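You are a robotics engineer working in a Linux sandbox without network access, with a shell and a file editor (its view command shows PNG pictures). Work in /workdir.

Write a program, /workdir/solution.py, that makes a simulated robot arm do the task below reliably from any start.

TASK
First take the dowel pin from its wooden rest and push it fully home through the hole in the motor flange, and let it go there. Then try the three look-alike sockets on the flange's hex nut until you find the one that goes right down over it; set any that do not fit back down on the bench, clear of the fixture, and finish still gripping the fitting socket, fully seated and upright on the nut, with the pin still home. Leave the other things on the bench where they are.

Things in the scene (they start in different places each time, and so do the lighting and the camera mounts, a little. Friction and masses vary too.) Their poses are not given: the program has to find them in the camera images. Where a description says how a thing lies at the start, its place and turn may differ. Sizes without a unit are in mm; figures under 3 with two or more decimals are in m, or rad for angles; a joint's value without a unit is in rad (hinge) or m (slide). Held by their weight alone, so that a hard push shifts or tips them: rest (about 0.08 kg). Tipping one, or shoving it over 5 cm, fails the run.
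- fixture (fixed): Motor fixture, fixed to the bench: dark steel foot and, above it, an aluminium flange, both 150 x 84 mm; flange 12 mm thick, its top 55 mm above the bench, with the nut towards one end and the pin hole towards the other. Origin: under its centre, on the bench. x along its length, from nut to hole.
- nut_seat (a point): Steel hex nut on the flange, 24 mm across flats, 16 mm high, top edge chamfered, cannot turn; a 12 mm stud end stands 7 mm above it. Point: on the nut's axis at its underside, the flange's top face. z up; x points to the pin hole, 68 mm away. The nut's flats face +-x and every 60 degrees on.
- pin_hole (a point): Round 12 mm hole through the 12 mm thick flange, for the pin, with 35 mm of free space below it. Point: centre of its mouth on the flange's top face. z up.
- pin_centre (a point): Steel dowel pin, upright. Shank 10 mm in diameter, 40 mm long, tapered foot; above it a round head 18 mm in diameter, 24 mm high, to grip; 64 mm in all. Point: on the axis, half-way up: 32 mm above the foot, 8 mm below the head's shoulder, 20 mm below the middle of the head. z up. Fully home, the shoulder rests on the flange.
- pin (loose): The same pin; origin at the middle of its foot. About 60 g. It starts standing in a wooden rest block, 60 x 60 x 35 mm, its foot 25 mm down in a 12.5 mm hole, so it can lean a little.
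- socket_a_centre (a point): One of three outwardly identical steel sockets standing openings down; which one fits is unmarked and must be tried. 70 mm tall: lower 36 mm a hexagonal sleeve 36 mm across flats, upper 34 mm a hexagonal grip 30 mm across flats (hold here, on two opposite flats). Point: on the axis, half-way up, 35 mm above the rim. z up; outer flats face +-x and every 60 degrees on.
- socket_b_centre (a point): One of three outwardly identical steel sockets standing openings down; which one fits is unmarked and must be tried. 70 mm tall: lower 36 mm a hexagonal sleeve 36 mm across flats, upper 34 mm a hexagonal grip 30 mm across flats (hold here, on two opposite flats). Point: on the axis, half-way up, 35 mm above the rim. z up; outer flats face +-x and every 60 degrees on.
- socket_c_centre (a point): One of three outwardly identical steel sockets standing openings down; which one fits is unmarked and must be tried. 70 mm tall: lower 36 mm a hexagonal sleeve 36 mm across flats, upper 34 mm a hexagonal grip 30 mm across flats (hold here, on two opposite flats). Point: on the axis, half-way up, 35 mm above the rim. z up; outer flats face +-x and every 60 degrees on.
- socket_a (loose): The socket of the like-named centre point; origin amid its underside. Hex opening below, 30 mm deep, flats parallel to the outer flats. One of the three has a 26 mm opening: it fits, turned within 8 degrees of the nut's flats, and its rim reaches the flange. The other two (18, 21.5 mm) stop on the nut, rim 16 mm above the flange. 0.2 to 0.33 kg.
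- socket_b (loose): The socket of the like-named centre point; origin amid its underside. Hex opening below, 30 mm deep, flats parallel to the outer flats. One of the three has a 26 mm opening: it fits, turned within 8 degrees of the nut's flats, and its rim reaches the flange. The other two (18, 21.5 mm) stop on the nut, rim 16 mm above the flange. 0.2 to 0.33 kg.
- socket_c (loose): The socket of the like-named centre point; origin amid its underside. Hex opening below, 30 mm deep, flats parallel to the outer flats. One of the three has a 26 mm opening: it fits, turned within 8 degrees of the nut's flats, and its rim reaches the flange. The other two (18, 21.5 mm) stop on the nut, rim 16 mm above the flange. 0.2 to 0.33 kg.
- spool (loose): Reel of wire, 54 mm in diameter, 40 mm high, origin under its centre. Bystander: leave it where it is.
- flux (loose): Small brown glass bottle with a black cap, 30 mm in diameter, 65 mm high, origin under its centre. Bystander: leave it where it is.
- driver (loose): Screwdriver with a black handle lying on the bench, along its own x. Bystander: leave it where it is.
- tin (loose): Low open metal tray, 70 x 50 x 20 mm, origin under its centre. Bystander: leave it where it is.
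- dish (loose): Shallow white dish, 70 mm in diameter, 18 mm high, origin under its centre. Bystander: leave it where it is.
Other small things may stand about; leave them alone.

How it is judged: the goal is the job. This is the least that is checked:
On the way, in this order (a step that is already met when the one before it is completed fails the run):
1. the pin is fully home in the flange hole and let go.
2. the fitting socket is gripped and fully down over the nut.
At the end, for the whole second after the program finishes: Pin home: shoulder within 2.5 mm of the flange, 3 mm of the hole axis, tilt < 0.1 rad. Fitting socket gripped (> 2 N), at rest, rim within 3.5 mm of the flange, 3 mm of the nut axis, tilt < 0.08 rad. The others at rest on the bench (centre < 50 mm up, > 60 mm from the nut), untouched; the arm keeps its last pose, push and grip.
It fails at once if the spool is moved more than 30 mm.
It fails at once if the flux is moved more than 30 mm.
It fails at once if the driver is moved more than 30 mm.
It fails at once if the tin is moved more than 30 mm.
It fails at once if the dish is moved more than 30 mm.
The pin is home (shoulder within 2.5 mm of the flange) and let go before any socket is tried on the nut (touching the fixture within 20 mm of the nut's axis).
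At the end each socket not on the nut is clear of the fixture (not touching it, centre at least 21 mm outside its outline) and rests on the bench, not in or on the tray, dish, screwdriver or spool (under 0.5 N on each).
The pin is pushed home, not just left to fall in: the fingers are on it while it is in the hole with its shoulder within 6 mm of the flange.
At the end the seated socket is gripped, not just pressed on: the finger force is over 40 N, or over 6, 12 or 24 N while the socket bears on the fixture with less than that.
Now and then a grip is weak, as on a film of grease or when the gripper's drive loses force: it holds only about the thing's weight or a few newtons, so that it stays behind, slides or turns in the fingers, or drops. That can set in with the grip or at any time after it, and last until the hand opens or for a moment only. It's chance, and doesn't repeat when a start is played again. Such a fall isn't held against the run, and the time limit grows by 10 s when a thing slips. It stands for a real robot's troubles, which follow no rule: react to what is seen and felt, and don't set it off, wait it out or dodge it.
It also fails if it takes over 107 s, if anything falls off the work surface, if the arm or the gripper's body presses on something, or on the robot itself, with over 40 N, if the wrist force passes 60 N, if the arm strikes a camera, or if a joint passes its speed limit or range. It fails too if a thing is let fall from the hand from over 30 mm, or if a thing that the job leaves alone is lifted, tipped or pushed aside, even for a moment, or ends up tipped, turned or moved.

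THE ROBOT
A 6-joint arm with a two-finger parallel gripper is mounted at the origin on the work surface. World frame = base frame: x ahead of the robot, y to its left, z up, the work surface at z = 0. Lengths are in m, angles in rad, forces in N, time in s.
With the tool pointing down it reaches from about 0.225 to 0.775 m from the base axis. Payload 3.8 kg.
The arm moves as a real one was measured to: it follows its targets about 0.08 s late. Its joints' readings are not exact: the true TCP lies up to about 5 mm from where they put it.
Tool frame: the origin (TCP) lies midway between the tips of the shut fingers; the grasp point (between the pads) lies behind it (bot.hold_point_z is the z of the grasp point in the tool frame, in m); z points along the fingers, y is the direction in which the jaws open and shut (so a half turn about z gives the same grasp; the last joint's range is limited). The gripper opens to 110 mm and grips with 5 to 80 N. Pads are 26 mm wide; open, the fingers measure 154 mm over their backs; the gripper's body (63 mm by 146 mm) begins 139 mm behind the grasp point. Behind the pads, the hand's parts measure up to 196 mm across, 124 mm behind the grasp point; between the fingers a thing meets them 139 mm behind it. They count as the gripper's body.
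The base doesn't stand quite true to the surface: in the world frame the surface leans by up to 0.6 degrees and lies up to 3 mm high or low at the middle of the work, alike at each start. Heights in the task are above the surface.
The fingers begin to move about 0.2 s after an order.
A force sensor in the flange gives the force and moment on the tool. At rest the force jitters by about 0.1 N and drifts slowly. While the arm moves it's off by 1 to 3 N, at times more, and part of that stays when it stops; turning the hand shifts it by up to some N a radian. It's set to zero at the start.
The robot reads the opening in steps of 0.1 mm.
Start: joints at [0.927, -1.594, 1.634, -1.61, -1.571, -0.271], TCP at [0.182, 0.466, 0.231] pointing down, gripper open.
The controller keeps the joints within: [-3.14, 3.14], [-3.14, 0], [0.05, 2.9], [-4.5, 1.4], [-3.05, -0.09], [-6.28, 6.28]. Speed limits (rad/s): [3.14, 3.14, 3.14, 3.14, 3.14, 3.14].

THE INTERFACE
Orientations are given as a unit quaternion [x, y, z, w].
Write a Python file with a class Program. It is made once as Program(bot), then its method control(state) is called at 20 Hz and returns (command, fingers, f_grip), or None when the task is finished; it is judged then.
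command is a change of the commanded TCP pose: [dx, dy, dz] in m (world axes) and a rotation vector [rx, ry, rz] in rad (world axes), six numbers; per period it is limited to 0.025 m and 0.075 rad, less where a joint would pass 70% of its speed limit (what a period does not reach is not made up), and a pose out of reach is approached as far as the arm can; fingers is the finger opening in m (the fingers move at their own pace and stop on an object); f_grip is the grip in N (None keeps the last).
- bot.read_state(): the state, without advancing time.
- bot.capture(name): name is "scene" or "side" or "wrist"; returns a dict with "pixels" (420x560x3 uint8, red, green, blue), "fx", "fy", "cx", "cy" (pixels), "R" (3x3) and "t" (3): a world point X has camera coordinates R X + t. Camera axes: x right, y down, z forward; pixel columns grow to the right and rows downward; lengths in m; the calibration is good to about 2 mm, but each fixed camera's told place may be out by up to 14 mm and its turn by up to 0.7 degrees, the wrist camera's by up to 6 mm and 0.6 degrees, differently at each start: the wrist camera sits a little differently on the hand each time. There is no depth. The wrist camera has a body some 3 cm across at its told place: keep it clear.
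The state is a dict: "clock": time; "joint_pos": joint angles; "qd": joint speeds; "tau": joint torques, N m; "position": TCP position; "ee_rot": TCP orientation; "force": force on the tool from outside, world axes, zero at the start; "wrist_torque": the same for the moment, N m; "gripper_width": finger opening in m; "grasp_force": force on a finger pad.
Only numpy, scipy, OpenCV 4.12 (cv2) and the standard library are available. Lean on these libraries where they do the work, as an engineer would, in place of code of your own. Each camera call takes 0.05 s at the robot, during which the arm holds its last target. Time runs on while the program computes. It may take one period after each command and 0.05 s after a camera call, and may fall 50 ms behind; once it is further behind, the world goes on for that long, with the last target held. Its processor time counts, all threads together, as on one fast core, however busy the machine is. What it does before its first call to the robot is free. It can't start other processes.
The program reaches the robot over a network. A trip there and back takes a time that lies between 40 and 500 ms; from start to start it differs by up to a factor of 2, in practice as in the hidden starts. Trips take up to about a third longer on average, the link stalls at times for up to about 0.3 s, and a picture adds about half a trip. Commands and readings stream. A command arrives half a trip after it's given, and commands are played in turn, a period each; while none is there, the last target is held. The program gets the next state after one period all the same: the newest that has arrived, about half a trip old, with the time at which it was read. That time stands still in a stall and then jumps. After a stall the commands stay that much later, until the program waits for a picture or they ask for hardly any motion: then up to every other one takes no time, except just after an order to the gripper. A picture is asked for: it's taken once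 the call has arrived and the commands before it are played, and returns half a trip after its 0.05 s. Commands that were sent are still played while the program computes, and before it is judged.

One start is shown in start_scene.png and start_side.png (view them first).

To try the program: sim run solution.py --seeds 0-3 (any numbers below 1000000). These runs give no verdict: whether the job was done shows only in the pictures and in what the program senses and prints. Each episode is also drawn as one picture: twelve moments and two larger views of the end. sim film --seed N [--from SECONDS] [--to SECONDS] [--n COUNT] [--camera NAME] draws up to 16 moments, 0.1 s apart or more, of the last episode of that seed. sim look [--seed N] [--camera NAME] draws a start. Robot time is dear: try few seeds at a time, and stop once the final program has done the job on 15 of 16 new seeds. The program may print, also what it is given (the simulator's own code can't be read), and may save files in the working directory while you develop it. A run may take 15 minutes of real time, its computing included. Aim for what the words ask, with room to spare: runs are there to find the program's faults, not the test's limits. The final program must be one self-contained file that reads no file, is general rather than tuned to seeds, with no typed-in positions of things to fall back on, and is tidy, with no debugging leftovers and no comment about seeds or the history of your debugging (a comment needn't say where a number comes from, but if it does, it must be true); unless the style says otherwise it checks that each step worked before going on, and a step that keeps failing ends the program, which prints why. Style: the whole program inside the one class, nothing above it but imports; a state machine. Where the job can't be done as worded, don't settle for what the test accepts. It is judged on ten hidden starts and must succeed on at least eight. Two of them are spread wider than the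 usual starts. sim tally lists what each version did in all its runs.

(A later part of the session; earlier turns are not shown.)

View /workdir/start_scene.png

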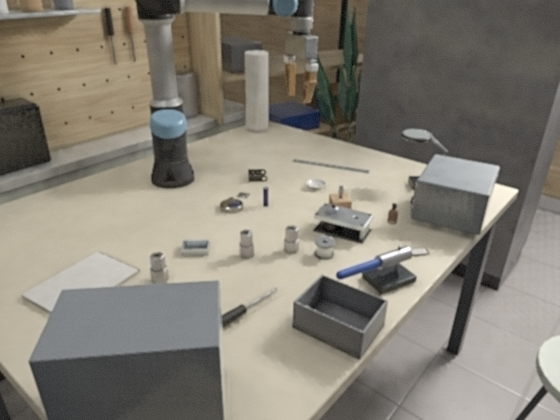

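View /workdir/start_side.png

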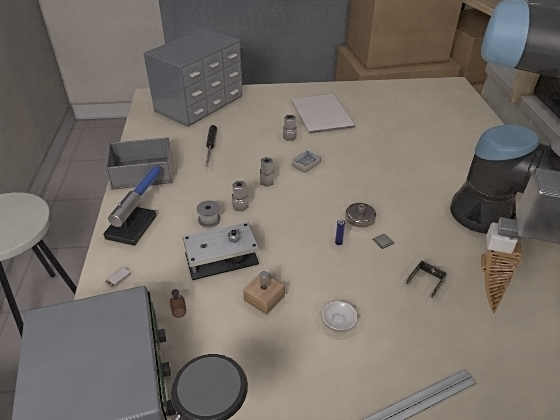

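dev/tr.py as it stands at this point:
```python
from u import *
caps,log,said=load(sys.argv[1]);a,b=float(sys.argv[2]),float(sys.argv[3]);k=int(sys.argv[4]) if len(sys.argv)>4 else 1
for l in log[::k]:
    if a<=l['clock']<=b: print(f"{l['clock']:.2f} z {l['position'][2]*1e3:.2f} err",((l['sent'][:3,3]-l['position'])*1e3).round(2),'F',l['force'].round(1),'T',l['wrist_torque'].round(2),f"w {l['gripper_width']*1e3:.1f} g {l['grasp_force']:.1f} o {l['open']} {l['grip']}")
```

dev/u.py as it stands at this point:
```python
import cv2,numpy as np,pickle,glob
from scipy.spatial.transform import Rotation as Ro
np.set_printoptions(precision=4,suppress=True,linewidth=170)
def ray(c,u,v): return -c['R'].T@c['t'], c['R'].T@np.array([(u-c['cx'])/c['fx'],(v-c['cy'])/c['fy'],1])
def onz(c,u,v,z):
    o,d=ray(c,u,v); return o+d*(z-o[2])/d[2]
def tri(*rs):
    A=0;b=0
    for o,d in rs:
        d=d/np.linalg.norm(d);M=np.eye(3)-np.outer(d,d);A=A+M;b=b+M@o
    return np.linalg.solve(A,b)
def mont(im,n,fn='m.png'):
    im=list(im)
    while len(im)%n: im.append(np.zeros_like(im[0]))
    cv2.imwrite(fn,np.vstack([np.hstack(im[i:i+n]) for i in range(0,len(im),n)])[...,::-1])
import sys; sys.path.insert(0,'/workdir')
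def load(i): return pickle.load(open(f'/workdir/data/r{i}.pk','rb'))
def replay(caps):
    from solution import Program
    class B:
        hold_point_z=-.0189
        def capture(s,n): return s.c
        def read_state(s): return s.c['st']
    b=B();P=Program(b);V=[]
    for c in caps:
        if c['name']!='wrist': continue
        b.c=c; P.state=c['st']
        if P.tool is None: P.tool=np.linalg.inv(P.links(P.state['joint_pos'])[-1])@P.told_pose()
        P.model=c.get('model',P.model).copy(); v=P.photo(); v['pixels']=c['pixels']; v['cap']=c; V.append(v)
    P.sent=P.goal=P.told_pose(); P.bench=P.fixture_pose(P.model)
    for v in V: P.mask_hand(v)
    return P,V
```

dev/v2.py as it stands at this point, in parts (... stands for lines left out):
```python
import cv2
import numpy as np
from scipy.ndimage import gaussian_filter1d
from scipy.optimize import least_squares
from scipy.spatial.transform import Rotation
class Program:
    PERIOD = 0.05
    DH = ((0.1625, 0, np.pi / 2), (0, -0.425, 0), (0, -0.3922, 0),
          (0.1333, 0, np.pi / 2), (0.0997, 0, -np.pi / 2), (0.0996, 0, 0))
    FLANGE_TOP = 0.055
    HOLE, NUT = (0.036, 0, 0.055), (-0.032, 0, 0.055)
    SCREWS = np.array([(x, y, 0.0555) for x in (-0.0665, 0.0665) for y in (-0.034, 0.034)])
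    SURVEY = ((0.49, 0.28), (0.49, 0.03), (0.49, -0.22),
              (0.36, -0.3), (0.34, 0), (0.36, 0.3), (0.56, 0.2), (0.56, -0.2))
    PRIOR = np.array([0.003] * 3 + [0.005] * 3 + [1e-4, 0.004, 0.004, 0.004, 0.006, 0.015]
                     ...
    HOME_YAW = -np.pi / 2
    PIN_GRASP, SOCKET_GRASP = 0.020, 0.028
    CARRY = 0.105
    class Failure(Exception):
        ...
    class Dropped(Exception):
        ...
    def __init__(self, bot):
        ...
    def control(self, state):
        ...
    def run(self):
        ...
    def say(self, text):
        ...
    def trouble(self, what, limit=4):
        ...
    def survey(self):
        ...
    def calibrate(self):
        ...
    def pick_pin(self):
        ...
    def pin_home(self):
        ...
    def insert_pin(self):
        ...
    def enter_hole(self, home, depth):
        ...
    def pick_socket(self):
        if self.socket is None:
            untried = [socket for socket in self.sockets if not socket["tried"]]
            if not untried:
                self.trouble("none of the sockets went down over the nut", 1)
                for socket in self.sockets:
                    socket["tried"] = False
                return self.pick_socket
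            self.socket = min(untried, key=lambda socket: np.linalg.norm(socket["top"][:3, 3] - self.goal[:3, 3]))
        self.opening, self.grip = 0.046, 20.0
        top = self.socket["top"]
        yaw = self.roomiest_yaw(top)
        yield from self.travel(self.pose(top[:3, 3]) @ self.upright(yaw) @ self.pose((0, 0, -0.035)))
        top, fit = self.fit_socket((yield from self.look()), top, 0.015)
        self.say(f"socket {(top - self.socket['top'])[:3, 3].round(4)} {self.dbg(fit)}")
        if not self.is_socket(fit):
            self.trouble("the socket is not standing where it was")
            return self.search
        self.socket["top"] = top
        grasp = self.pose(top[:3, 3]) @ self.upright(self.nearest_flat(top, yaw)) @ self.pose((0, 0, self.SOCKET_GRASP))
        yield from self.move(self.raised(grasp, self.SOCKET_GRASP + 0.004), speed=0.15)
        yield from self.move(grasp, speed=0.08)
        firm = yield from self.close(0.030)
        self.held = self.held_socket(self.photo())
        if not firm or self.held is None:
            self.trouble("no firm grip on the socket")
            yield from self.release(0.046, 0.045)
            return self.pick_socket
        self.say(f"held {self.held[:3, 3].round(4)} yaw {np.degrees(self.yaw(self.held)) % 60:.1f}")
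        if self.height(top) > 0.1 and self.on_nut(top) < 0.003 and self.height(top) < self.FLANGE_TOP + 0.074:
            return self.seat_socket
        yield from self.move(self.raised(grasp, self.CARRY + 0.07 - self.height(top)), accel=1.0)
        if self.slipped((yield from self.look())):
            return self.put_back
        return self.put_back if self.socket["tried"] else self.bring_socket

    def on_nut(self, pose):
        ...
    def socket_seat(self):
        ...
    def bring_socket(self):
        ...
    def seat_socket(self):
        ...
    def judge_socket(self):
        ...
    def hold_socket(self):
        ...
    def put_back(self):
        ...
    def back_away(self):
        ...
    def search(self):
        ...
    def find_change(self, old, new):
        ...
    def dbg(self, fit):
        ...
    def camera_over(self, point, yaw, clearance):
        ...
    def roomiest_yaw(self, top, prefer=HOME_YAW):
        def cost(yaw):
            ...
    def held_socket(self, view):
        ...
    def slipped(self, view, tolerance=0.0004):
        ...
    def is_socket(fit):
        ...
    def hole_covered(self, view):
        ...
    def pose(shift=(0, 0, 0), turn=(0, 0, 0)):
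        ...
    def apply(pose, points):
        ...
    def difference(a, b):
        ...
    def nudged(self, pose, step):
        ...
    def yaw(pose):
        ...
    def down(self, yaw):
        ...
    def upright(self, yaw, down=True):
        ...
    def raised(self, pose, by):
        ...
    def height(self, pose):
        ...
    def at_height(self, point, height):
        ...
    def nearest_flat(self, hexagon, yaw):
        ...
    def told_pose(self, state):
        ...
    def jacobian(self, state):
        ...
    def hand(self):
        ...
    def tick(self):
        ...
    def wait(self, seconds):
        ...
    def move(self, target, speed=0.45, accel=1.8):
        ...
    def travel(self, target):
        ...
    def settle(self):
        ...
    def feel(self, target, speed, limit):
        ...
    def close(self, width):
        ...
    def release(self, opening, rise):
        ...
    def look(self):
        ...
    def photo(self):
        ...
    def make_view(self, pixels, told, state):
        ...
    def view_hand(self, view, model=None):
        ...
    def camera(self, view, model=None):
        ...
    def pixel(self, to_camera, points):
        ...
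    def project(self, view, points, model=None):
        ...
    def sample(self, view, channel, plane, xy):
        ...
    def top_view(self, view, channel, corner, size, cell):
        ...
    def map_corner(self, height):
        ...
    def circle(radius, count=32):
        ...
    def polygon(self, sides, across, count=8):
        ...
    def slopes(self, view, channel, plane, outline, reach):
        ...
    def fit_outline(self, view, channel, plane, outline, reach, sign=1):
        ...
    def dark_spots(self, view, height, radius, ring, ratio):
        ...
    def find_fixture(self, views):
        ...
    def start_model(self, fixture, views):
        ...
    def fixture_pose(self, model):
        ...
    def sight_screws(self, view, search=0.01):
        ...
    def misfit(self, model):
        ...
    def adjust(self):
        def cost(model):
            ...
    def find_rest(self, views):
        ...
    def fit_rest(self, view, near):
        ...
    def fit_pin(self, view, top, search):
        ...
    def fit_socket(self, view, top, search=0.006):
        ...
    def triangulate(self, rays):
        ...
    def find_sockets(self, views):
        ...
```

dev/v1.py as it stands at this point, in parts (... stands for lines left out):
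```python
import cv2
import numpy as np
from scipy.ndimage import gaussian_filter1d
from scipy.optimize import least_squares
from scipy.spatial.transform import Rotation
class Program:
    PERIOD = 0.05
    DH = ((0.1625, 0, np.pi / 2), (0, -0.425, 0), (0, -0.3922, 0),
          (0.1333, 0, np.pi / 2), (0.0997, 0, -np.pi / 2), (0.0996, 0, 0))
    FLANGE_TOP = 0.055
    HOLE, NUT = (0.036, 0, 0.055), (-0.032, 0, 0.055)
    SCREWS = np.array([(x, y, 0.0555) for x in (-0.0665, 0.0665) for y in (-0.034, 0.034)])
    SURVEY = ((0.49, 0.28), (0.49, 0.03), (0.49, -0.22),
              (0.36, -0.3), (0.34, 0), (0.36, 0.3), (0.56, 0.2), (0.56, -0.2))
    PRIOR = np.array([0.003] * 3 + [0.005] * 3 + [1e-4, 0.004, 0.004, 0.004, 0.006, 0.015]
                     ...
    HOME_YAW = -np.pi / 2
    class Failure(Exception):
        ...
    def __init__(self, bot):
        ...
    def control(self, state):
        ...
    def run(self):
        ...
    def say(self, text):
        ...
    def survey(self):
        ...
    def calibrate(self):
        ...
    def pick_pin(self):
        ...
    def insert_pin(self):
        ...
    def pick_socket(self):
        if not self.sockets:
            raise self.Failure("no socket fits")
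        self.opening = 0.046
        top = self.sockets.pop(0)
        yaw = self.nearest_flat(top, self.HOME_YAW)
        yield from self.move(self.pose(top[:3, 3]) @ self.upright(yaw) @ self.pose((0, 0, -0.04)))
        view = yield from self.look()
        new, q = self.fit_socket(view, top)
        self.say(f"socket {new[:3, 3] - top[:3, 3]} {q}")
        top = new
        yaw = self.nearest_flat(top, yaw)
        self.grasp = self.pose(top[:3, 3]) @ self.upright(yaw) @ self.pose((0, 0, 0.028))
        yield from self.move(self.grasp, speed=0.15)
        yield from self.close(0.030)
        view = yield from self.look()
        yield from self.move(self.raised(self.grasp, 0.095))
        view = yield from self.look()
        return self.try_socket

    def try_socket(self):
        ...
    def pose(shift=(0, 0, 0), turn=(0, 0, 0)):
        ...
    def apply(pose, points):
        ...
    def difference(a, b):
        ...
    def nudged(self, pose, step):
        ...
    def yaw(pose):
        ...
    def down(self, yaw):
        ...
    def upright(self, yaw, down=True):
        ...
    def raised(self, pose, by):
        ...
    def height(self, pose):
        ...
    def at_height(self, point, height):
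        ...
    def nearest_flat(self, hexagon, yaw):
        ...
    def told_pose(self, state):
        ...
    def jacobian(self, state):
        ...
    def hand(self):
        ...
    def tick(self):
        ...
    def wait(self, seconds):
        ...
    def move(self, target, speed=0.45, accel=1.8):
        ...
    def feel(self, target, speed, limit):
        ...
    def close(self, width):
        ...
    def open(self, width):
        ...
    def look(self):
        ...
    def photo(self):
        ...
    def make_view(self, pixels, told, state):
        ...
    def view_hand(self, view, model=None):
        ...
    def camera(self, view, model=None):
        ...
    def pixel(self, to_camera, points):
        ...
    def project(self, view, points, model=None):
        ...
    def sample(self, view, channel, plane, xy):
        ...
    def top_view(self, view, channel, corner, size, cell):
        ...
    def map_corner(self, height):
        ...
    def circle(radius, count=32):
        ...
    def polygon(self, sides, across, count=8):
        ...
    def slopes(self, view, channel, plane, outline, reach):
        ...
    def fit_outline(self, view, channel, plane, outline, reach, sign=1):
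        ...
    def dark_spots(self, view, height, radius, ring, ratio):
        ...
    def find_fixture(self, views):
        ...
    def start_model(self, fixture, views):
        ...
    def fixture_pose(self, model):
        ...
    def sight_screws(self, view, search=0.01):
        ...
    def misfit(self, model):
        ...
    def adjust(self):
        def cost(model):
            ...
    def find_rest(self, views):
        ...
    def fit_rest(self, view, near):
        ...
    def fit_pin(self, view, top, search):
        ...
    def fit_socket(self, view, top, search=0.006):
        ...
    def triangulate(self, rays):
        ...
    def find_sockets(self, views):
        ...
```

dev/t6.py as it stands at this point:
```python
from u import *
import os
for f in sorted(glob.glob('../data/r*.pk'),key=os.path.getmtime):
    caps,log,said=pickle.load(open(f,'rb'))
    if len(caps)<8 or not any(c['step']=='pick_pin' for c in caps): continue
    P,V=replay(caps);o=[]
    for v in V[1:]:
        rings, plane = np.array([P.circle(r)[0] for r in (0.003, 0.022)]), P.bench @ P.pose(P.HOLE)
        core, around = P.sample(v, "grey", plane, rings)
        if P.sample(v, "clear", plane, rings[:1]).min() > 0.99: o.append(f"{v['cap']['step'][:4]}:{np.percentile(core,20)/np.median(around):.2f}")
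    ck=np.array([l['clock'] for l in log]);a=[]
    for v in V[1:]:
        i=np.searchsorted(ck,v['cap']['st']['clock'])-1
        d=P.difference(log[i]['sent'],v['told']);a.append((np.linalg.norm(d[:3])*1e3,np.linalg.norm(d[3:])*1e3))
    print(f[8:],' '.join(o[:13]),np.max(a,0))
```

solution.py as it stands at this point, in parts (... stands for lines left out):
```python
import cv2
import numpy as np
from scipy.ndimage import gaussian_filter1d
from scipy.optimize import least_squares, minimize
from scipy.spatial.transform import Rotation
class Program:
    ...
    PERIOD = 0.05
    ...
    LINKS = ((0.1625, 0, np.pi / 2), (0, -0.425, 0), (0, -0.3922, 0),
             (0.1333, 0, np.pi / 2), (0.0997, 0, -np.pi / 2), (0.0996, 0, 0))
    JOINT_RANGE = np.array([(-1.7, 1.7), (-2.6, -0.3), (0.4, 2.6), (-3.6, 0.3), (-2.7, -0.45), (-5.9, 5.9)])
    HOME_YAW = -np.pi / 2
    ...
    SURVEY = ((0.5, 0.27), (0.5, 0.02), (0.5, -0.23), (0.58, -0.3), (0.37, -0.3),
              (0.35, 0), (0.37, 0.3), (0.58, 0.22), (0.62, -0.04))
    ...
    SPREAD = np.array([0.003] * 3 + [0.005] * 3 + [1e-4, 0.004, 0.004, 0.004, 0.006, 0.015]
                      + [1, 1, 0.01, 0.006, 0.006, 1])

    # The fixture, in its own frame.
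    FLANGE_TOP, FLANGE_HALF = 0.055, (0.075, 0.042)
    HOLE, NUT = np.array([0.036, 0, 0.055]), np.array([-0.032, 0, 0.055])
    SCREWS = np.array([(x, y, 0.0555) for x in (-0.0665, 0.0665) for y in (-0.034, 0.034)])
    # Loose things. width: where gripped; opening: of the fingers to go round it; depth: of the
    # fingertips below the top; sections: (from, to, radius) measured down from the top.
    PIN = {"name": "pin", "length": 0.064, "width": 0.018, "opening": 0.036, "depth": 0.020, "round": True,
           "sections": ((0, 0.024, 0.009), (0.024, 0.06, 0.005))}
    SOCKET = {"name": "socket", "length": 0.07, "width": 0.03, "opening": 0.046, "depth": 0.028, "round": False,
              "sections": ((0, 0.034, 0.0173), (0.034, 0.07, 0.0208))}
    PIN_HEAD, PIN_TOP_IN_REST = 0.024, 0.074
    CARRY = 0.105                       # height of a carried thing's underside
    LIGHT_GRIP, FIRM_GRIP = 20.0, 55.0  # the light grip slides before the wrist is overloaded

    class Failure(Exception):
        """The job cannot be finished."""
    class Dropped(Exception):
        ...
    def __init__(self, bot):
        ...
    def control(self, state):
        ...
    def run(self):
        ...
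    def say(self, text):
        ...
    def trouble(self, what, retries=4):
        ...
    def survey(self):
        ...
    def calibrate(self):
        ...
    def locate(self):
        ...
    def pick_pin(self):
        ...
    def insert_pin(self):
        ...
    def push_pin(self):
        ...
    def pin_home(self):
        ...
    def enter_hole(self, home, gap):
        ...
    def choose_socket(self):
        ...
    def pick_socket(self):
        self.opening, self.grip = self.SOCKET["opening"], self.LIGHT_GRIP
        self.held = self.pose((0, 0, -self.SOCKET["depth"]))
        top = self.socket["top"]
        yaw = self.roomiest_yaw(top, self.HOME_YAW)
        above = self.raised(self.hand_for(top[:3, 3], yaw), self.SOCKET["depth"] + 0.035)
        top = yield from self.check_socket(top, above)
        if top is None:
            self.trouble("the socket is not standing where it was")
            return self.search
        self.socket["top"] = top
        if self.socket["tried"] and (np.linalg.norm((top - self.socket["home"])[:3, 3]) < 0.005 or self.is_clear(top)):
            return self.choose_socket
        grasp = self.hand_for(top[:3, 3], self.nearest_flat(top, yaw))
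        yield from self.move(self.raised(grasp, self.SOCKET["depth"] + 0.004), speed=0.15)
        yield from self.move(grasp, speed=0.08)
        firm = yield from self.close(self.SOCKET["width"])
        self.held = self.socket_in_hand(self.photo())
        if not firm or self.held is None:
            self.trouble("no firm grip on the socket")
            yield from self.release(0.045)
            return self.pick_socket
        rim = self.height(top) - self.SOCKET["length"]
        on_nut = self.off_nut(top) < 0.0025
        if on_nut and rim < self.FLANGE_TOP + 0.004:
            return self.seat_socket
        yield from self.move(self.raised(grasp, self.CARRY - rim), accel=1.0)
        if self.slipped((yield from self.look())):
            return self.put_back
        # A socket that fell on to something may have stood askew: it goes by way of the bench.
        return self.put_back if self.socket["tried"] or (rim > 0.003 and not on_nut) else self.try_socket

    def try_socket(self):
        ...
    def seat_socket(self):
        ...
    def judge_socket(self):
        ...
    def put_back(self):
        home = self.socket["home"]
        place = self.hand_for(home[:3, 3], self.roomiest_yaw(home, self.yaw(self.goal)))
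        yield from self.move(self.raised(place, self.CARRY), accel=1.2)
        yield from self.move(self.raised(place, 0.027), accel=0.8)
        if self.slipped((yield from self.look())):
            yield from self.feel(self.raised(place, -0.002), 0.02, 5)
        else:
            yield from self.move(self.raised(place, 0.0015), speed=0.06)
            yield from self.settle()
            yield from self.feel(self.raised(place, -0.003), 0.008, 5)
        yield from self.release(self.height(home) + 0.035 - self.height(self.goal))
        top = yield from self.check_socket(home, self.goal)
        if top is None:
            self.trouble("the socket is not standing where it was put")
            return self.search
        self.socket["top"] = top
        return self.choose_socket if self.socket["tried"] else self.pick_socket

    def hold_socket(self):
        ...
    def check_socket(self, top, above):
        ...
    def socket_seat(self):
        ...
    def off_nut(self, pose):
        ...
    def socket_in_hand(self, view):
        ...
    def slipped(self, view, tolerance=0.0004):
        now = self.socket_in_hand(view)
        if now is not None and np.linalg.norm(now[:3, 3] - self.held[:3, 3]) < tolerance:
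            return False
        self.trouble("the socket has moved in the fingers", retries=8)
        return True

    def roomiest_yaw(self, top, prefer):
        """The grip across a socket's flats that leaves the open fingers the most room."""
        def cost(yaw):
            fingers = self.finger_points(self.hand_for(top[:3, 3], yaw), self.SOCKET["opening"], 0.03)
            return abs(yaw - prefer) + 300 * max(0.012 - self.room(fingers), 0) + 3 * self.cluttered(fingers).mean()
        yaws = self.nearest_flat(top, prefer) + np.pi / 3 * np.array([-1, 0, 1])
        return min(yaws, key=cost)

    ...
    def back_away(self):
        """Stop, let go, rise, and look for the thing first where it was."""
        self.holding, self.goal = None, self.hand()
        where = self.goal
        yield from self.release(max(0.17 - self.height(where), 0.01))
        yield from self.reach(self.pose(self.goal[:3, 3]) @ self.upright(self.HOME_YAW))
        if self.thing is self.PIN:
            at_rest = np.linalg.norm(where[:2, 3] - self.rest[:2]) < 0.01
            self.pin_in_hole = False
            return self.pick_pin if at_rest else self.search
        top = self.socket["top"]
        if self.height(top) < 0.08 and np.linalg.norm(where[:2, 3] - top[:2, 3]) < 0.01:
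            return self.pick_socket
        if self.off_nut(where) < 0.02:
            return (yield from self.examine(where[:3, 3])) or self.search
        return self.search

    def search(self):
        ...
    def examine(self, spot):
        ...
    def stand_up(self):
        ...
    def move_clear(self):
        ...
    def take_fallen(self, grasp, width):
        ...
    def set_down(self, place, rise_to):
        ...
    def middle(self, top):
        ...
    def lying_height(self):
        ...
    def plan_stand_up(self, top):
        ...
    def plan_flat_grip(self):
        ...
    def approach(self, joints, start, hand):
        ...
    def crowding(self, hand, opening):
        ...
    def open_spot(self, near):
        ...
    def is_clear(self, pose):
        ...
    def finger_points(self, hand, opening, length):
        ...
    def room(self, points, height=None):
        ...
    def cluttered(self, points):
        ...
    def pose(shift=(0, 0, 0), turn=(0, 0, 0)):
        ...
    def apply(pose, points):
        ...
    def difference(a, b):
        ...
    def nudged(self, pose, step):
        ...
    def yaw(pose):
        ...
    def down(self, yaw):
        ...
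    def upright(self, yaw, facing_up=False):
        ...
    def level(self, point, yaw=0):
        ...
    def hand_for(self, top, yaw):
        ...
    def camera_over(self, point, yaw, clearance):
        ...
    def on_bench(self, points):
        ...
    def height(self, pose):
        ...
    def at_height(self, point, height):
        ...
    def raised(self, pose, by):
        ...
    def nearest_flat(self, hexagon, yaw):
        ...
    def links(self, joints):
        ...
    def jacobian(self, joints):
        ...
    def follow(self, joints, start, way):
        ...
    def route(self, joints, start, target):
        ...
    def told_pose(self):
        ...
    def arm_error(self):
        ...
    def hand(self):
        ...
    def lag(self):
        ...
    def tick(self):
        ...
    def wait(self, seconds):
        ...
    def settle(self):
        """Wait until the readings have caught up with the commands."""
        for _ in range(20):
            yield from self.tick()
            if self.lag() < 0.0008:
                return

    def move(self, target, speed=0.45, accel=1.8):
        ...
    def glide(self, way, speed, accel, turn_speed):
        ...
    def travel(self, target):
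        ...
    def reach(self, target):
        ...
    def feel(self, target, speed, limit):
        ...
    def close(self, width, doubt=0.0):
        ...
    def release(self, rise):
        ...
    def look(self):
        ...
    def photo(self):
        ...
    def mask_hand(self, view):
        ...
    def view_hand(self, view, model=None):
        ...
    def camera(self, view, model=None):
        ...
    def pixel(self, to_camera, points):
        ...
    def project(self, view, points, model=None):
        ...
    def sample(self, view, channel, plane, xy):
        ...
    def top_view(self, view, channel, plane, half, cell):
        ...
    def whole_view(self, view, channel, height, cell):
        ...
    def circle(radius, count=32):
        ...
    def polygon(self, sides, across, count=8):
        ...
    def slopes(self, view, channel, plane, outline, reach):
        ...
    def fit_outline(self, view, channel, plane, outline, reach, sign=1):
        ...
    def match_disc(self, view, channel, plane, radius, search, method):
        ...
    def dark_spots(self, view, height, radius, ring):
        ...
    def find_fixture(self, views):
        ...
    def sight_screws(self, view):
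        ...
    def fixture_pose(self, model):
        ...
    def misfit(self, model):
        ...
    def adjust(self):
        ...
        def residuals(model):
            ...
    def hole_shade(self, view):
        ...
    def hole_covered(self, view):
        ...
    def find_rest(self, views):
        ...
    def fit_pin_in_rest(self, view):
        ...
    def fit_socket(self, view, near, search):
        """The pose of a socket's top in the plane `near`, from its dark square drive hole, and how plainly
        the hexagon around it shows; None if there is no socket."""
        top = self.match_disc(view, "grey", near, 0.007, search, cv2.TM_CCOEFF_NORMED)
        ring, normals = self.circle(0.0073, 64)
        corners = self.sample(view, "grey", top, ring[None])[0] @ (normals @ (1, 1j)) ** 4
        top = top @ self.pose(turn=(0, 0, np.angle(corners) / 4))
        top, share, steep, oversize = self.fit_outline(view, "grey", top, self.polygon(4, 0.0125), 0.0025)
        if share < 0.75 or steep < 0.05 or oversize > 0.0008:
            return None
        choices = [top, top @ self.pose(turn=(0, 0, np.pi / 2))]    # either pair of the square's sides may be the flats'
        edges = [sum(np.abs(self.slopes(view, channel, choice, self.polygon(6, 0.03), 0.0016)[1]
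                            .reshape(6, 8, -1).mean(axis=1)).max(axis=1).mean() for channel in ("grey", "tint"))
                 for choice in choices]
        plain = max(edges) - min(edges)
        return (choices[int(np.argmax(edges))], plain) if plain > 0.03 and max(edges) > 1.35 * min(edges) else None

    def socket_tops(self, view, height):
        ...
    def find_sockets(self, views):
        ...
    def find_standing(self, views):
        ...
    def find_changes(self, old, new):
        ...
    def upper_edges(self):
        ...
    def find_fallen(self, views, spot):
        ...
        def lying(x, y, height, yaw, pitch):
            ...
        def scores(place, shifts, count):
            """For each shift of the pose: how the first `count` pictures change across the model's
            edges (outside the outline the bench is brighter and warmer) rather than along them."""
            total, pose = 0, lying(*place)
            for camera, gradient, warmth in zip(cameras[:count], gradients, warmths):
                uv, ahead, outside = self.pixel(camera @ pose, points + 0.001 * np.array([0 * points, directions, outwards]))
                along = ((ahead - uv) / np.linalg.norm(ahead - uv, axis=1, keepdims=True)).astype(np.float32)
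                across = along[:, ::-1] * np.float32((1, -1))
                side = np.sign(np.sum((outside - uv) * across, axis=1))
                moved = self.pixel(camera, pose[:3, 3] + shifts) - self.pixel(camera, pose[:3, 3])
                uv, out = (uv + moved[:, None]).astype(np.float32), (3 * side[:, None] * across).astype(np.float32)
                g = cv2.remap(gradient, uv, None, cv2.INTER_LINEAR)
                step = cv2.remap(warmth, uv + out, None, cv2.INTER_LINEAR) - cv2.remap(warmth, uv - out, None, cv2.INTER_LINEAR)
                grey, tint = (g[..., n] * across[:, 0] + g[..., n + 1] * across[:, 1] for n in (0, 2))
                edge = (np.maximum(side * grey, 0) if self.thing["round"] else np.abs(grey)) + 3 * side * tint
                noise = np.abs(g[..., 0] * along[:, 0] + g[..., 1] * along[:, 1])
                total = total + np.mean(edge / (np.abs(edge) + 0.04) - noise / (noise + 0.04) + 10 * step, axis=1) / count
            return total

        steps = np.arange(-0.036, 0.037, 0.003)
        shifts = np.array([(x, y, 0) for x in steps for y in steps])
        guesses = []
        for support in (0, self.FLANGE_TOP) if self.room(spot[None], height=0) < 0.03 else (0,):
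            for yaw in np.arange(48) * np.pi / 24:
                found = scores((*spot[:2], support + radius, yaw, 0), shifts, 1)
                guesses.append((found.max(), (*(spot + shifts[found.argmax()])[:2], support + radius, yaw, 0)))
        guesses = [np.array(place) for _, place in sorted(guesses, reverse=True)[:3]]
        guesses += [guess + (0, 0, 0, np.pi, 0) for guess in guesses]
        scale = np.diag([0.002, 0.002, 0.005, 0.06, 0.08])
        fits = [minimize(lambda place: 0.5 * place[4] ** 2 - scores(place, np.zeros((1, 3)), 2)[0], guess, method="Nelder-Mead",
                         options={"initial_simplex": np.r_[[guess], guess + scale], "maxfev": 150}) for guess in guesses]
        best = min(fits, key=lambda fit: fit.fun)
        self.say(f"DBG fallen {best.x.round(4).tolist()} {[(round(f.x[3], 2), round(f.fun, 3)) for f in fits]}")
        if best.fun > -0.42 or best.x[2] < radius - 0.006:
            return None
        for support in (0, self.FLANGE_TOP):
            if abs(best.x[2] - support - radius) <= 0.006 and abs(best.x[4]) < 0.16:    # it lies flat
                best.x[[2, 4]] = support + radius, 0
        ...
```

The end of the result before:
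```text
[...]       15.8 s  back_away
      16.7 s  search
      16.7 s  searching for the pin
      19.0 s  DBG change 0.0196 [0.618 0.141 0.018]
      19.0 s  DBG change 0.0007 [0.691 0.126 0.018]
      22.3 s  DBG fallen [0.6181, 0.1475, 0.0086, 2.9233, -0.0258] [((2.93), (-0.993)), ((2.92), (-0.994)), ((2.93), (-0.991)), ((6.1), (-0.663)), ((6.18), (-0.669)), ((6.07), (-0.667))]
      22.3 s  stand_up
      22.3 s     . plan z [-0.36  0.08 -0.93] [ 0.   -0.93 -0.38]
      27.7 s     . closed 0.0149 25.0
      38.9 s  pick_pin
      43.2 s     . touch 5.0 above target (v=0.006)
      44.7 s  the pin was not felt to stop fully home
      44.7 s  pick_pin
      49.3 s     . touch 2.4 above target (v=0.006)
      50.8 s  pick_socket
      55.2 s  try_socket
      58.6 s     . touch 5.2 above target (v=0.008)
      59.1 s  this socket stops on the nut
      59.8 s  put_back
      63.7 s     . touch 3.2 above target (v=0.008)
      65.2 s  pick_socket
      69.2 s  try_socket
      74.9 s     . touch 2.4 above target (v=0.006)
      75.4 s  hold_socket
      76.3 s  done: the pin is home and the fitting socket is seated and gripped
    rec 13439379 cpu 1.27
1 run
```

```bash
cd /workdir/dev; python3 tr.py 4606255 13.0 20.6 3 | cut -c1-110; echo; python3 tr.py 13439379 39 43.4 2| cut -c1-110
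```

```text
13.01 z 61.24 err [ -0.01  -0.12 -10.58] F [0.7 0.1 1. ] T [0.01 0.01 0.01] w 36.0 g 0.0 o 0.0 20.0
13.11 z 54.68 err [ 0.1  -0.03 -4.01] F [ 0.8 -0.   0.7] T [-0.04  0.03  0.01] w 36.0 g 0.0 o 0.0 20.0
13.30 z 50.62 err [ 0.07 -0.06  0.06] F [ 0.6 -0.2  0.7] T [ 0.01 -0.    0.  ] w 36.0 g 0.0 o 0.0 20.0
13.46 z 50.67 err [ 0.02 -0.1   0.01] F [ 0.8 -0.2  0.5] T [-0.01 -0.01  0.01] w 15.1 g 21.5 o 0.0 20.0
13.61 z 50.67 err [ 0.02 -0.1   4.09] F [ 0.5 -0.2  0.2] T [-0.   -0.02  0.02] w 15.2 g 20.0 o 0.0 20.0
13.76 z 50.67 err [-0.01 -0.15 22.04] F [ 0.9 -0.2  0.5] T [ 0.01 -0.01  0.03] w 15.2 g 20.0 o 0.0 20.0
13.90 z 51.57 err [ 0.11 -0.11 46.61] F [ 1.2 -0.1 -1.7] T [-0.01  0.01  0.01] w 15.2 g 20.0 o 0.0 20.0
14.06 z 64.40 err [ 0.16 -0.08 59.22] F [ 0.6 -0.  -1.3] T [ 0. -0. -0.] w 15.2 g 20.0 o 0.0 20.0
14.21 z 87.56 err [ 0.07 -0.14 53.96] F [ 0.4 -0.2 -1.2] T [ 0.02 -0.01 -0.  ] w 15.2 g 20.0 o 0.0 20.0
14.35 z 112.33 err [ 0.05 -0.13 33.24] F [ 0.7  0.4 -1.3] T [ 0.01 -0.    0.  ] w 15.2 g 20.0 o 0.0 20.0
14.51 z 135.37 err [ 0.02 -0.12 10.16] F [ 1.4 -0.6 -0.1] T [ 0.02 -0.01  0.01] w 15.2 g 20.0 o 0.0 20.0
14.63 z 144.56 err [-0.04 -0.15  0.96] F [1.1 0.2 0.7] T [ 0.01 -0.01  0.01] w 15.2 g 20.0 o 0.0 20.0
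14.80 z 145.52 err [  3.38 -11.72  -0.03] F [ 1.   0.  -0.1] T [-0.01  0.01  0.01] w 15.2 g 20.0 o 0.0 20.0
14.95 z 145.46 err [ 12.13 -42.16  -0.04] F [ 0.8  1.4 -0.1] T [0.26 0.08 0.01] w 15.2 g 20.0 o 0.0 20.0
15.11 z 145.38 err [ 20.54 -71.66  -0.07] F [ 0.7  1.3 -0.4] T [ 0.26  0.06 -0.01] w 15.2 g 20.0 o 0.0 20.0
15.26 z 145.35 err [ 26.82 -94.22  -0.19] F [ 0.   2.  -0.1] T [0.28 0.09 0.01] w 15.2 g 20.0 o 0.0 20.0
15.41 z 145.28 err [  30.87 -108.84   -0.27] F [ 0.1  2.  -1. ] T [0.25 0.1  0.01] w 15.2 g 20.0 o 0.0 20.0
15.56 z 145.15 err [  31.79 -112.39   -0.3 ] F [ 0.6  0.4 -0.9] T [0.07 0.02 0.01] w 15.2 g 20.0 o 0.0 20.0
15.71 z 145.01 err [  29.82 -105.44   -0.29] F [ 0.7 -0.1  0.6] T [-0.04 -0.    0.01] w 14.1 g 21.4 o 0.0 20.0
15.85 z 144.87 err [ 26.06 -91.87  -0.25] F [ 0.3 -0.6  0.7] T [-0.1  -0.01  0.02] w 13.4 g 20.0 o 0.0 20.0
15.99 z 144.67 err [ 19.29 -67.58  -0.1 ] F [ 1.6 -0.8 -0.5] T [-0.13 -0.04  0.02] w 13.4 g 20.0 o 0.0 20.0
16.16 z 144.56 err [  7.99 -27.48   0.  ] F [ 1.7 -1.4 -0.2] T [-0.25 -0.07 -0.01] w 13.4 g 20.0 o 0.0 20.0
16.30 z 144.50 err [ 1.65 -5.09 -1.03] F [ 1.4 -1.7 -0.1] T [-0.29 -0.09  0.  ] w 13.4 g 20.0 o 0.0 20.0
16.73 z 144.52 err [  0.1   -0.06 -13.32] F [ 0.7  0.3 -0.8] T [ 0.01 -0.    0.02] w 13.4 g 20.0 o 0.0 20.0
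16.88 z 141.81 err [  0.02  -0.   -25.25] F [0.8 0.4 0.3] T [-0.    0.05  0.  ] w 13.4 g 20.0 o 0.0 20.0
17.02 z 129.54 err [ -0.08  -0.01 -17.01] F [ 1.  -0.8  0.2] T [ 0.   -0.01 -0.  ] w 13.4 g 20.0 o 0.0 20.0
17.18 z 115.90 err [ 0.13 -0.1  -3.34] F [ 0.9 -1.1 -1.1] T [-0.02  0.    0.02] w 13.4 g 20.0 o 0.0 20.0
17.33 z 112.43 err [ 0.12 -0.1  -2.31] F [ 0.7 -0.4 -0.6] T [ 0.02 -0.01 -0.  ] w 13.4 g 20.0 o 0.0 20.0
17.48 z 112.42 err [ 0.05 -0.08 -5.95] F [ 0.7 -0.2  0. ] T [-0.01  0.03  0.01] w 13.4 g 20.0 o 0.0 20.0
17.63 z 109.51 err [ 0.06 -0.08 -6.7 ] F [ 1.6 -0.5 -0.3] T [0.01 0.02 0.01] w 13.4 g 20.0 o 0.0 20.0
17.78 z 105.85 err [ 0.07 -0.08 -6.68] F [1.2 0.1 0.2] T [0.   0.02 0.02] w 13.4 g 20.0 o 0.0 20.0
17.93 z 102.18 err [ 0.07 -0.08 -6.67] F [ 1.1 -0.3  0.2] T [0.   0.   0.02] w 13.4 g 20.0 o 0.0 20.0
18.07 z 98.95 err [ 0.06 -0.08 -7.08] F [ 1.4 -0.4 -0.5] T [0.01 0.01 0.01] w 13.4 g 20.0 o 0.0 20.0
18.23 z 94.89 err [ 0.07 -0.08 -6.67] F [ 0.9 -0.4 -0.5] T [0.01 0.01 0.01] w 13.4 g 20.0 o 0.0 20.0
18.38 z 91.25 err [ 0.07 -0.08 -6.68] F [ 0.8 -0.3 -0.2] T [ 0.   -0.   -0.01] w 13.4 g 20.0 o 0.0 20.0
18.52 z 87.93 err [ 0.07 -0.07 -7.01] F [ 0.9 -0.3 -0.1] T [-0.02  0.   -0.  ] w 13.4 g 20.0 o 0.0 20.0
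18.68 z 84.15 err [ 0.06 -0.07 -6.88] F [ 1.  -0.1 -0.4] T [0.01 0.   0.02] w 13.4 g 20.0 o 0.0 20.0
18.82 z 80.71 err [ 0.06 -0.08 -7.08] F [0.8 0.3 0.3] T [ 0.01 -0.    0.01] w 13.4 g 20.0 o 0.0 20.0
18.98 z 76.85 err [ 0.06 -0.09 -3.22] F [ 0.7 -0.1  0.4] T [-0.01  0.   -0.  ] w 13.4 g 20.0 o 0.0 20.0
19.13 z 73.75 err [ 0.15 -0.12 -2.11] F [ 1.  -0.3 -0.2] T [0.   0.01 0.01] w 13.4 g 20.0 o 0.0 20.0
19.27 z 73.56 err [ 0.09 -0.08 -4.92] F [ 1.3 -0.3 -0. ] T [0.   0.   0.02] w 13.4 g 20.0 o 0.0 20.0
19.43 z 71.30 err [ 0.06 -0.08 -5.66] F [ 1.2  0.2 -0.4] T [-0.   -0.    0.01] w 13.4 g 20.0 o 0.0 20.0
19.58 z 68.29 err [ 0.07 -0.08 -5.64] F [ 1.  -0.3  0.2] T [ 0.02 -0.    0.01] w 13.4 g 20.0 o 0.0 20.0
19.73 z 65.29 err [ 0.07 -0.08 -5.63] F [ 1.  -0.8 -0.2] T [ 0.02 -0.    0.02] w 13.4 g 20.0 o 0.0 20.0
19.88 z 62.29 err [ 0.08 -0.08 -5.63] F [ 0.9 -0.7 -0.1] T [0.   0.   0.01] w 13.4 g 20.0 o 0.0 20.0
20.03 z 59.31 err [ 0.06 -0.09 -2.64] F [ 1.2 -0.6 -0.1] T [-0.    0.02  0.01] w 13.4 g 20.0 o 0.0 20.0
20.18 z 57.30 err [-0.31  0.    0.17] F [-1.1  0.2 11.7] T [0.14 0.68 0.02] w 13.5 g 20.0 o 0.0 20.0
20.32 z 57.33 err [-0.46  0.04  0.14] F [-1.1  0.3 10.7] T [0.13 0.67 0.01] w 13.5 g 20.0 o 0.0 20.0
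20.48 z 57.72 err [-0.27 -0.02 -0.25] F [ 1.4 -0.2  2.4] T [-0.04 -0.16  0.03] w 13.4 g 20.0 o 0.036 20.0

39.04 z 125.92 err [  0.02   0.04 -14.26] F [0.4 0.9 0.1] T [ 0.03 -0.02 -0.  ] w 36.0 g 0.0 o 0.036 20.0
39.15 z 125.72 err [ -0.01   0.12 -30.59] F [0.1 1.2 1.4] T [ 0.04 -0.    0.  ] w 36.0 g 0.0 o 0.036 20.0
39.24 z 121.41 err [ -0.21   0.17 -38.58] F [-0.8  1.   2. ] T [0.01 0.01 0.01] w 36.0 g 0.0 o 0.036 20.0
39.33 z 111.67 err [ -0.35   0.17 -30.76] F [-0.8  1.4  1.5] T [ 0.02  0.01 -0.01] w 36.0 g 0.0 o 0.036 20.0
39.44 z 93.23 err [ -0.08   0.06 -12.31] F [-0.4  0.8  0.1] T [0.   0.01 0.01] w 36.0 g 0.0 o 0.036 20.0
39.55 z 82.40 err [ 0.28 -0.03 -1.46] F [-1.1  1.1 -0.9] T [ 0.01 -0.   -0.01] w 36.0 g 0.0 o 0.036 20.0
39.65 z 80.76 err [ 0.11 -0.01 -1.83] F [-1.3  0.9  0.7] T [0.01 0.02 0.  ] w 36.0 g 0.0 o 0.036 20.0
39.74 z 80.87 err [-0.    0.02 -3.94] F [-1.   0.8  1. ] T [ 0.01 -0.    0.  ] w 36.0 g 0.0 o 0.036 20.0
39.84 z 80.59 err [-0.06  0.03 -5.66] F [-1.1  0.8  1.1] T [ 0.02  0.01 -0.02] w 36.0 g 0.0 o 0.036 20.0
39.94 z 78.82 err [-0.02  0.03 -5.89] F [-1.2  0.8  0.8] T [0.01 0.02 0.01] w 36.0 g 0.0 o 0.036 20.0
40.05 z 76.64 err [-0.    0.03 -5.7 ] F [-0.7  0.9  1.1] T [ 0.02 -0.    0.01] w 36.0 g 0.0 o 0.036 20.0
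40.13 z 74.96 err [-0.    0.03 -6.02] F [-0.7  0.9  0.2] T [0.03 0.02 0.01] w 36.0 g 0.0 o 0.036 20.0
40.25 z 72.63 err [-0.    0.02 -5.69] F [-0.6  1.1  0.7] T [0.02 0.   0.02] w 36.0 g 0.0 o 0.036 20.0
40.35 z 70.63 err [-0.01  0.02 -5.69] F [-0.7  0.6  0.7] T [0.03 0.   0.01] w 36.0 g 0.0 o 0.036 20.0
40.45 z 68.63 err [-0.    0.02 -5.69] F [-1.2  0.8  0.4] T [0.04 0.01 0.01] w 36.0 g 0.0 o 0.036 20.0
40.54 z 66.81 err [-0.    0.02 -5.86] F [-1.2  0.4  0.1] T [ 0.01  0.   -0.02] w 36.0 g 0.0 o 0.036 20.0
40.64 z 64.81 err [-0.    0.02 -5.86] F [-1.1  0.7  0.5] T [ 0.02  0.01 -0.  ] w 36.0 g 0.0 o 0.036 20.0
40.75 z 62.64 err [-0.    0.02 -5.69] F [-0.9  0.7  0.4] T [ 0.02  0.01 -0.02] w 36.0 g 0.0 o 0.036 20.0
40.84 z 60.81 err [-0.    0.03 -5.86] F [-0.6  0.6  0. ] T [0.02 0.   0.02] w 36.0 g 0.0 o 0.036 20.0
40.94 z 58.81 err [-0.01  0.02 -3.85] F [-0.9  0.8  0.3] T [0.03 0.   0.  ] w 36.0 g 0.0 o 0.036 20.0
41.04 z 56.81 err [-0.01  0.01 -1.85] F [-0.5  0.6  0.1] T [ 0.03  0.02 -0.  ] w 36.0 g 0.0 o 0.036 20.0
41.14 z 55.15 err [ 0.05 -0.01 -0.19] F [-0.8  0.3  0.5] T [ 0.    0.01 -0.  ] w 36.0 g 0.0 o 0.0 20.0
41.25 z 54.93 err [0.02 0.   0.03] F [-0.7  0.4  0.7] T [ 0.01 -0.01 -0.01] w 36.0 g 0.0 o 0.0 20.0
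41.33 z 54.95 err [-0.    0.    0.01] F [-0.8  0.4  0.6] T [ 0.01  0.02 -0.  ] w 36.0 g 0.0 o 0.0 20.0
41.45 z 54.96 err [0.   0.01 0.  ] F [-0.8  0.4  0.3] T [ 0.01  0.02 -0.01] w 36.0 g 0.0 o 0.0 20.0
41.54 z 54.96 err [0.01 0.   0.01] F [-1.3  0.3  0.7] T [ 0.01  0.1  -0.  ] w 16.1 g 4.9 o 0.0 20.0
41.65 z 54.96 err [ 0.01  0.   -0.  ] F [-1.   0.6  0.7] T [ 0.02  0.02 -0.01] w 15.2 g 20.0 o 0.0 20.0
41.74 z 54.96 err [ 0.   -0.01  4.01] F [-1.   0.5  0.7] T [ 0.01  0.01 -0.  ] w 15.2 g 20.0 o 0.0 20.0
41.83 z 54.96 err [-0.01 -0.03  8.  ] F [-1.2  0.4  0.6] T [ 0.02  0.01 -0.01] w 15.2 g 8.3 o 0.0 20.0
41.95 z 55.52 err [ 0.12 -0.05  7.44] F [-1.   0.5 -0.8] T [ 0.01 -0.03  0.01] w 16.0 g 4.7 o 0.0 20.0
42.03 z 58.78 err [ 0.19 -0.05  4.18] F [-1.1  0.6 -1.4] T [ 0.05  0.05 -0.01] w 13.5 g 20.1 o 0.0 20.0
42.14 z 62.63 err [-0.09  0.02 -0.68] F [-0.8  0.7 -0.3] T [ 0.02 -0.01  0.01] w 13.5 g 20.0 o 0.0 20.0
42.25 z 62.94 err [ 0.01  0.01 -2.99] F [-0.9  0.7 -1.2] T [ 0.03  0.02 -0.01] w 13.5 g 20.0 o 0.0 20.0
42.35 z 62.87 err [ 0.06  0.01 -4.91] F [-1.2  0.5 -0.8] T [ 0.02  0.03 -0.01] w 13.5 g 20.0 o 0.0 20.0
42.44 z 61.76 err [-0.    0.01 -4.81] F [-1.2  0.9 -0.8] T [ 0.04  0.03 -0.02] w 13.5 g 20.0 o 0.0 20.0
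42.55 z 59.58 err [ 0.05 -0.   -2.62] F [-1.1  0.8 -0.4] T [ 0.02  0.02 -0.  ] w 13.5 g 20.0 o 0.0 20.0
42.64 z 57.75 err [ 0.05 -0.02 -1.08] F [-0.6  0.8 -0.9] T [ 0.03 -0.01  0.  ] w 13.5 g 20.0 o 0.0 20.0
42.75 z 57.30 err [-0.18  0.04 -1.19] F [-1.5  0.9  4.6] T [ 0.08  0.3  -0.01] w 13.5 g 20.0 o 0.0 20.0
42.85 z 57.32 err [-0.21  0.05 -1.76] F [-2.2  0.7  4.6] T [ 0.07  0.31 -0.02] w 13.5 g 20.0 o 0.0 20.0
42.94 z 57.15 err [-0.32  0.06  0.12] F [-2.5  0.9  7.7] T [ 0.11  0.48 -0.01] w 13.5 g 20.0 o 0.0 20.0
43.05 z 56.93 err [-0.54  0.1   0.34] F [-3.3  1.2 12.5] T [ 0.13  0.7  -0.  ] w 13.6 g 20.0 o 0.0 20.0
43.15 z 57.28 err [-0.49  0.08 -0.01] F [-0.3  0.7  3.2] T [ 0.03 -0.24 -0.  ] w 13.5 g 20.0 o 0.0 20.0
43.25 z 57.47 err [-0.17  0.03 -0.2 ] F [-0.5  1.   1.3] T [ 0.02 -0.08  0.  ] w 13.5 g 20.0 o 0.036 20.0
43.35 z 57.46 err [-0.16  0.04 -0.19] F [-1.   0.8  1.6] T [ 0.02 -0.09 -0.02] w 13.5 g 20.0 o 0.036 20.0
43.36 z 57.45 err [-0.16  0.03 -0.18] F [-0.9  1.1  1.6] T [ 0.03 -0.08  0.  ] w 13.5 g 20.0 o 0.036 20.0
43.36 z 57.45 err [-0.16  0.03 -0.18] F [-0.9  1.1  1.6] T [ 0.03 -0.08  0.  ] w 13.5 g 20.0 o 0.036 20.0
```

```bash
cd /workdir; python3 - <<'E'
s=open('solution.py').read()
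def rep(a,b,n=1):
    global s
    assert s.count(a)>=1,a
    s=s.replace(a,b)
def between(a,b,new):
    global s
    i=s.index(a);j=s.index(b,i);s=s[:i]+new+s[j:]
rep("self.roomiest_yaw(top, self.HOME_YAW)","self.roomiest_yaw(top)")
rep("self.roomiest_yaw(home, self.yaw(self.goal))","self.roomiest_yaw(home)")
rep("def roomiest_yaw(self, top, prefer):","def roomiest_yaw(self, top):")
rep("abs(yaw - prefer)","abs(yaw - self.HOME_YAW)")
rep("self.nearest_flat(top, prefer)","self.nearest_flat(top, self.HOME_YAW)")
rep("""        self.holding, self.goal = None, self.hand()
        where = self.goal
        yield from self.release(max(0.17 - self.height(where), 0.01))
""","""        where = self.hand()
        self.goal = self.raised(self.goal, max(self.height(where) - self.height(self.goal), 0))
        yield from self.release(max(0.17 - self.height(self.goal), 0.01))
""")
rep("""        for _ in range(20):
            yield from self.tick()
            if self.lag() < 0.0008:
                return
""","""        for _ in range(24):
            yield from self.tick()
            if self.lag() < 0.0008:
                return
        if np.abs(self.state["qd"]).max() < 0.01 and np.linalg.norm(self.state["force"]) < 15:
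            self.sent = self.told_pose()    # the controller cut a move short
            yield from self.wait(0.5)
""")
rep("""           "sections": ((0, 0.024""","""           "droop": 0.0, "sections": ((0, 0.024""")
rep("""              "sections": ((0, 0.034""","""              "droop": 0.07, "sections": ((0, 0.034""")
rep("""    # fingertips below the top; sections: (from, to, radius) measured down from the top.""","""    # fingertips below the top; droop: of the top end when lying, in rad; sections: (from, to, radius)
    # measured down from the top.""")
rep("best.x[[2, 4]] = support + radius, 0","best.x[[2, 4]] = support + radius, -self.thing[\"droop\"]")
import re
s=re.sub(r' *self\.say\(f.DBG.*\n','',s)
open('solution.py','w').write(s)
E
cd dev; cat > t7.py <<'E'
from u import *
import os,inspect,solution,textwrap
src=textwrap.dedent(inspect.getsource(solution.Program.fit_socket))
src=src.replace("    if share < 0.75 or steep < 0.05 or oversize > 0.0008:\n        return None\n","")
src=src[:src.index("    return (choices")]+"    return top,share,steep,oversize*1e3,plain,max(edges)/min(edges)\n"
exec(src)
for f in sorted(glob.glob('../data/r*.pk'),key=os.path.getmtime)[int(sys.argv[1]):]:
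    caps,log,said=pickle.load(open(f,'rb'))
    if len(caps)<8 or not any(c['step']=='pick_pin' for c in caps): continue
    P,V=replay(caps);P.model=V[8]['cap']['model'] if len(V)>8 else P.model;P.bench=P.fixture_pose(P.model)
    S=P.find_sockets(V[:7]);T=[[] for s in S];F=[]
    for v in V[:7]:
        for spot in P.dark_spots(v,.07,.006,.011):
            if not np.any(np.abs(P.on_bench(spot)[:2]) > P.FLANGE_HALF): continue
            r=fit_socket(P,v,P.level(spot),.003);k=[i for i,s in enumerate(S[:3]) if np.linalg.norm((s-r[0])[:3,3])<.004]
            if k: T[k[0]].append(r[1:])
            elif r[1]>=.75 and r[2]>.05 and r[3]<.8: F.append(r[1:])
    H=[fit_socket(P,v,P.view_hand(v)@P.pose((0,0,-.028)),.008)[1:] for v in V if .026<v['opening']<.03 and v['cap']['step'] not in('stand_up',)]
    H=np.array(H).reshape(-1,5)
    print(f[8:],len(S),[len(t) for t in T],'best plain',[round(float(max(x[3] for x in t)),2) for t in T if t],'false',np.round([x[3:] for x in F],2).tolist(),'hand',(H.min(0).round(2),H[:,2].max().round(2)) if len(H) else '')
E
python3 t7.py 0
```

```text
r2223021.pk 3 [4, 3, 2] best plain [0.15, 0.1, 0.17] false [] hand (array([0.97, 0.57, 0.03, 0.14, 2.11]), np.float64(0.03))
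r2226816.pk 3 [4, 3, 2] best plain [0.13, 0.09, 0.07] false [] hand (array([0.94, 0.33, 0.03, 0.1 , 1.91]), np.float64(0.12))
r11247011.pk 3 [4, 3, 2] best plain [0.11, 0.08, 0.1] false [[0.0, 1.1699999570846558], [0.019999999552965164, 1.2000000476837158]] hand 
r3048561.pk 3 [3, 2, 2] best plain [0.11, 0.11, 0.1] false [[0.0, 1.149999976158142]] hand (array([0.97, 0.26, 0.01, 0.25, 2.68]), np.float64(0.04))
r12295636.pk 3 [2, 2, 1] best plain [0.08, 0.09, 0.09] false [[0.009999999776482582, 1.5800000429153442]] hand (array([0.97, 0.27, 0.08, 0.17, 2.46]), np.float64(0.08))
r9782205.pk 3 [4, 3, 2] best plain [0.18, 0.13, 0.07] false [] hand 
r10210824.pk 3 [3, 2, 1] best plain [0.13, 0.09, 0.07] false [] hand 
r10818869.pk 3 [3, 3, 2] best plain [0.08, 0.05, 0.05] false [] hand (array([0.97, 0.27, 0.05, 0.07, 1.74]), np.float64(0.09))
r2577897.pk 3 [2, 2, 1] best plain [0.08, 0.07, 0.09] false [] hand (array([0.97, 0.27, 0.01, 0.08, 1.86]), np.float64(0.08))
r14564925.pk 3 [3, 3, 2] best plain [0.09, 0.08, 0.05] false [[0.009999999776482582, 1.2200000286102295]] hand (array([0.88, 0.41, 0.01, 0.07, 1.59]), np.float64(0.08))
r12145560.pk 3 [4, 3, 2] best plain [0.19, 0.13, 0.07] false [] hand 
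r6741423.pk 3 [4, 3, 2] best plain [0.11, 0.13, 0.08] false [[0.0, 1.2799999713897705]] hand (array([0.91, 0.41, 0.01, 0.12, 2.04]), np.float64(0.05))
r9283754.pk 3 [2, 2, 1] best plain [0.08, 0.07, 0.09] false [] hand (array([0.94, 0.28, 0.  , 0.09, 2.  ]), np.float64(0.07))
r14561736.pk 3 [3, 2, 2] best plain [0.23, 0.09, 0.08] false [[0.019999999552965164, 1.309999942779541]] hand (array([0.97, 0.33, 0.  , 0.18, 2.71]), np.float64(0.09))
r4606255.pk 3 [3, 2, 1] best plain [0.12, 0.11, 0.05] false [] hand (array([0.94, 0.31, 0.  , 0.08, 1.71]), np.float64(0.1))
r13439379.pk 3 [4, 3, 2] best plain [0.2, 0.14, 0.08] false [] hand (array([0.94, 0.27, 0.  , 0.11, 2.07]), np.float64(0.05))
```

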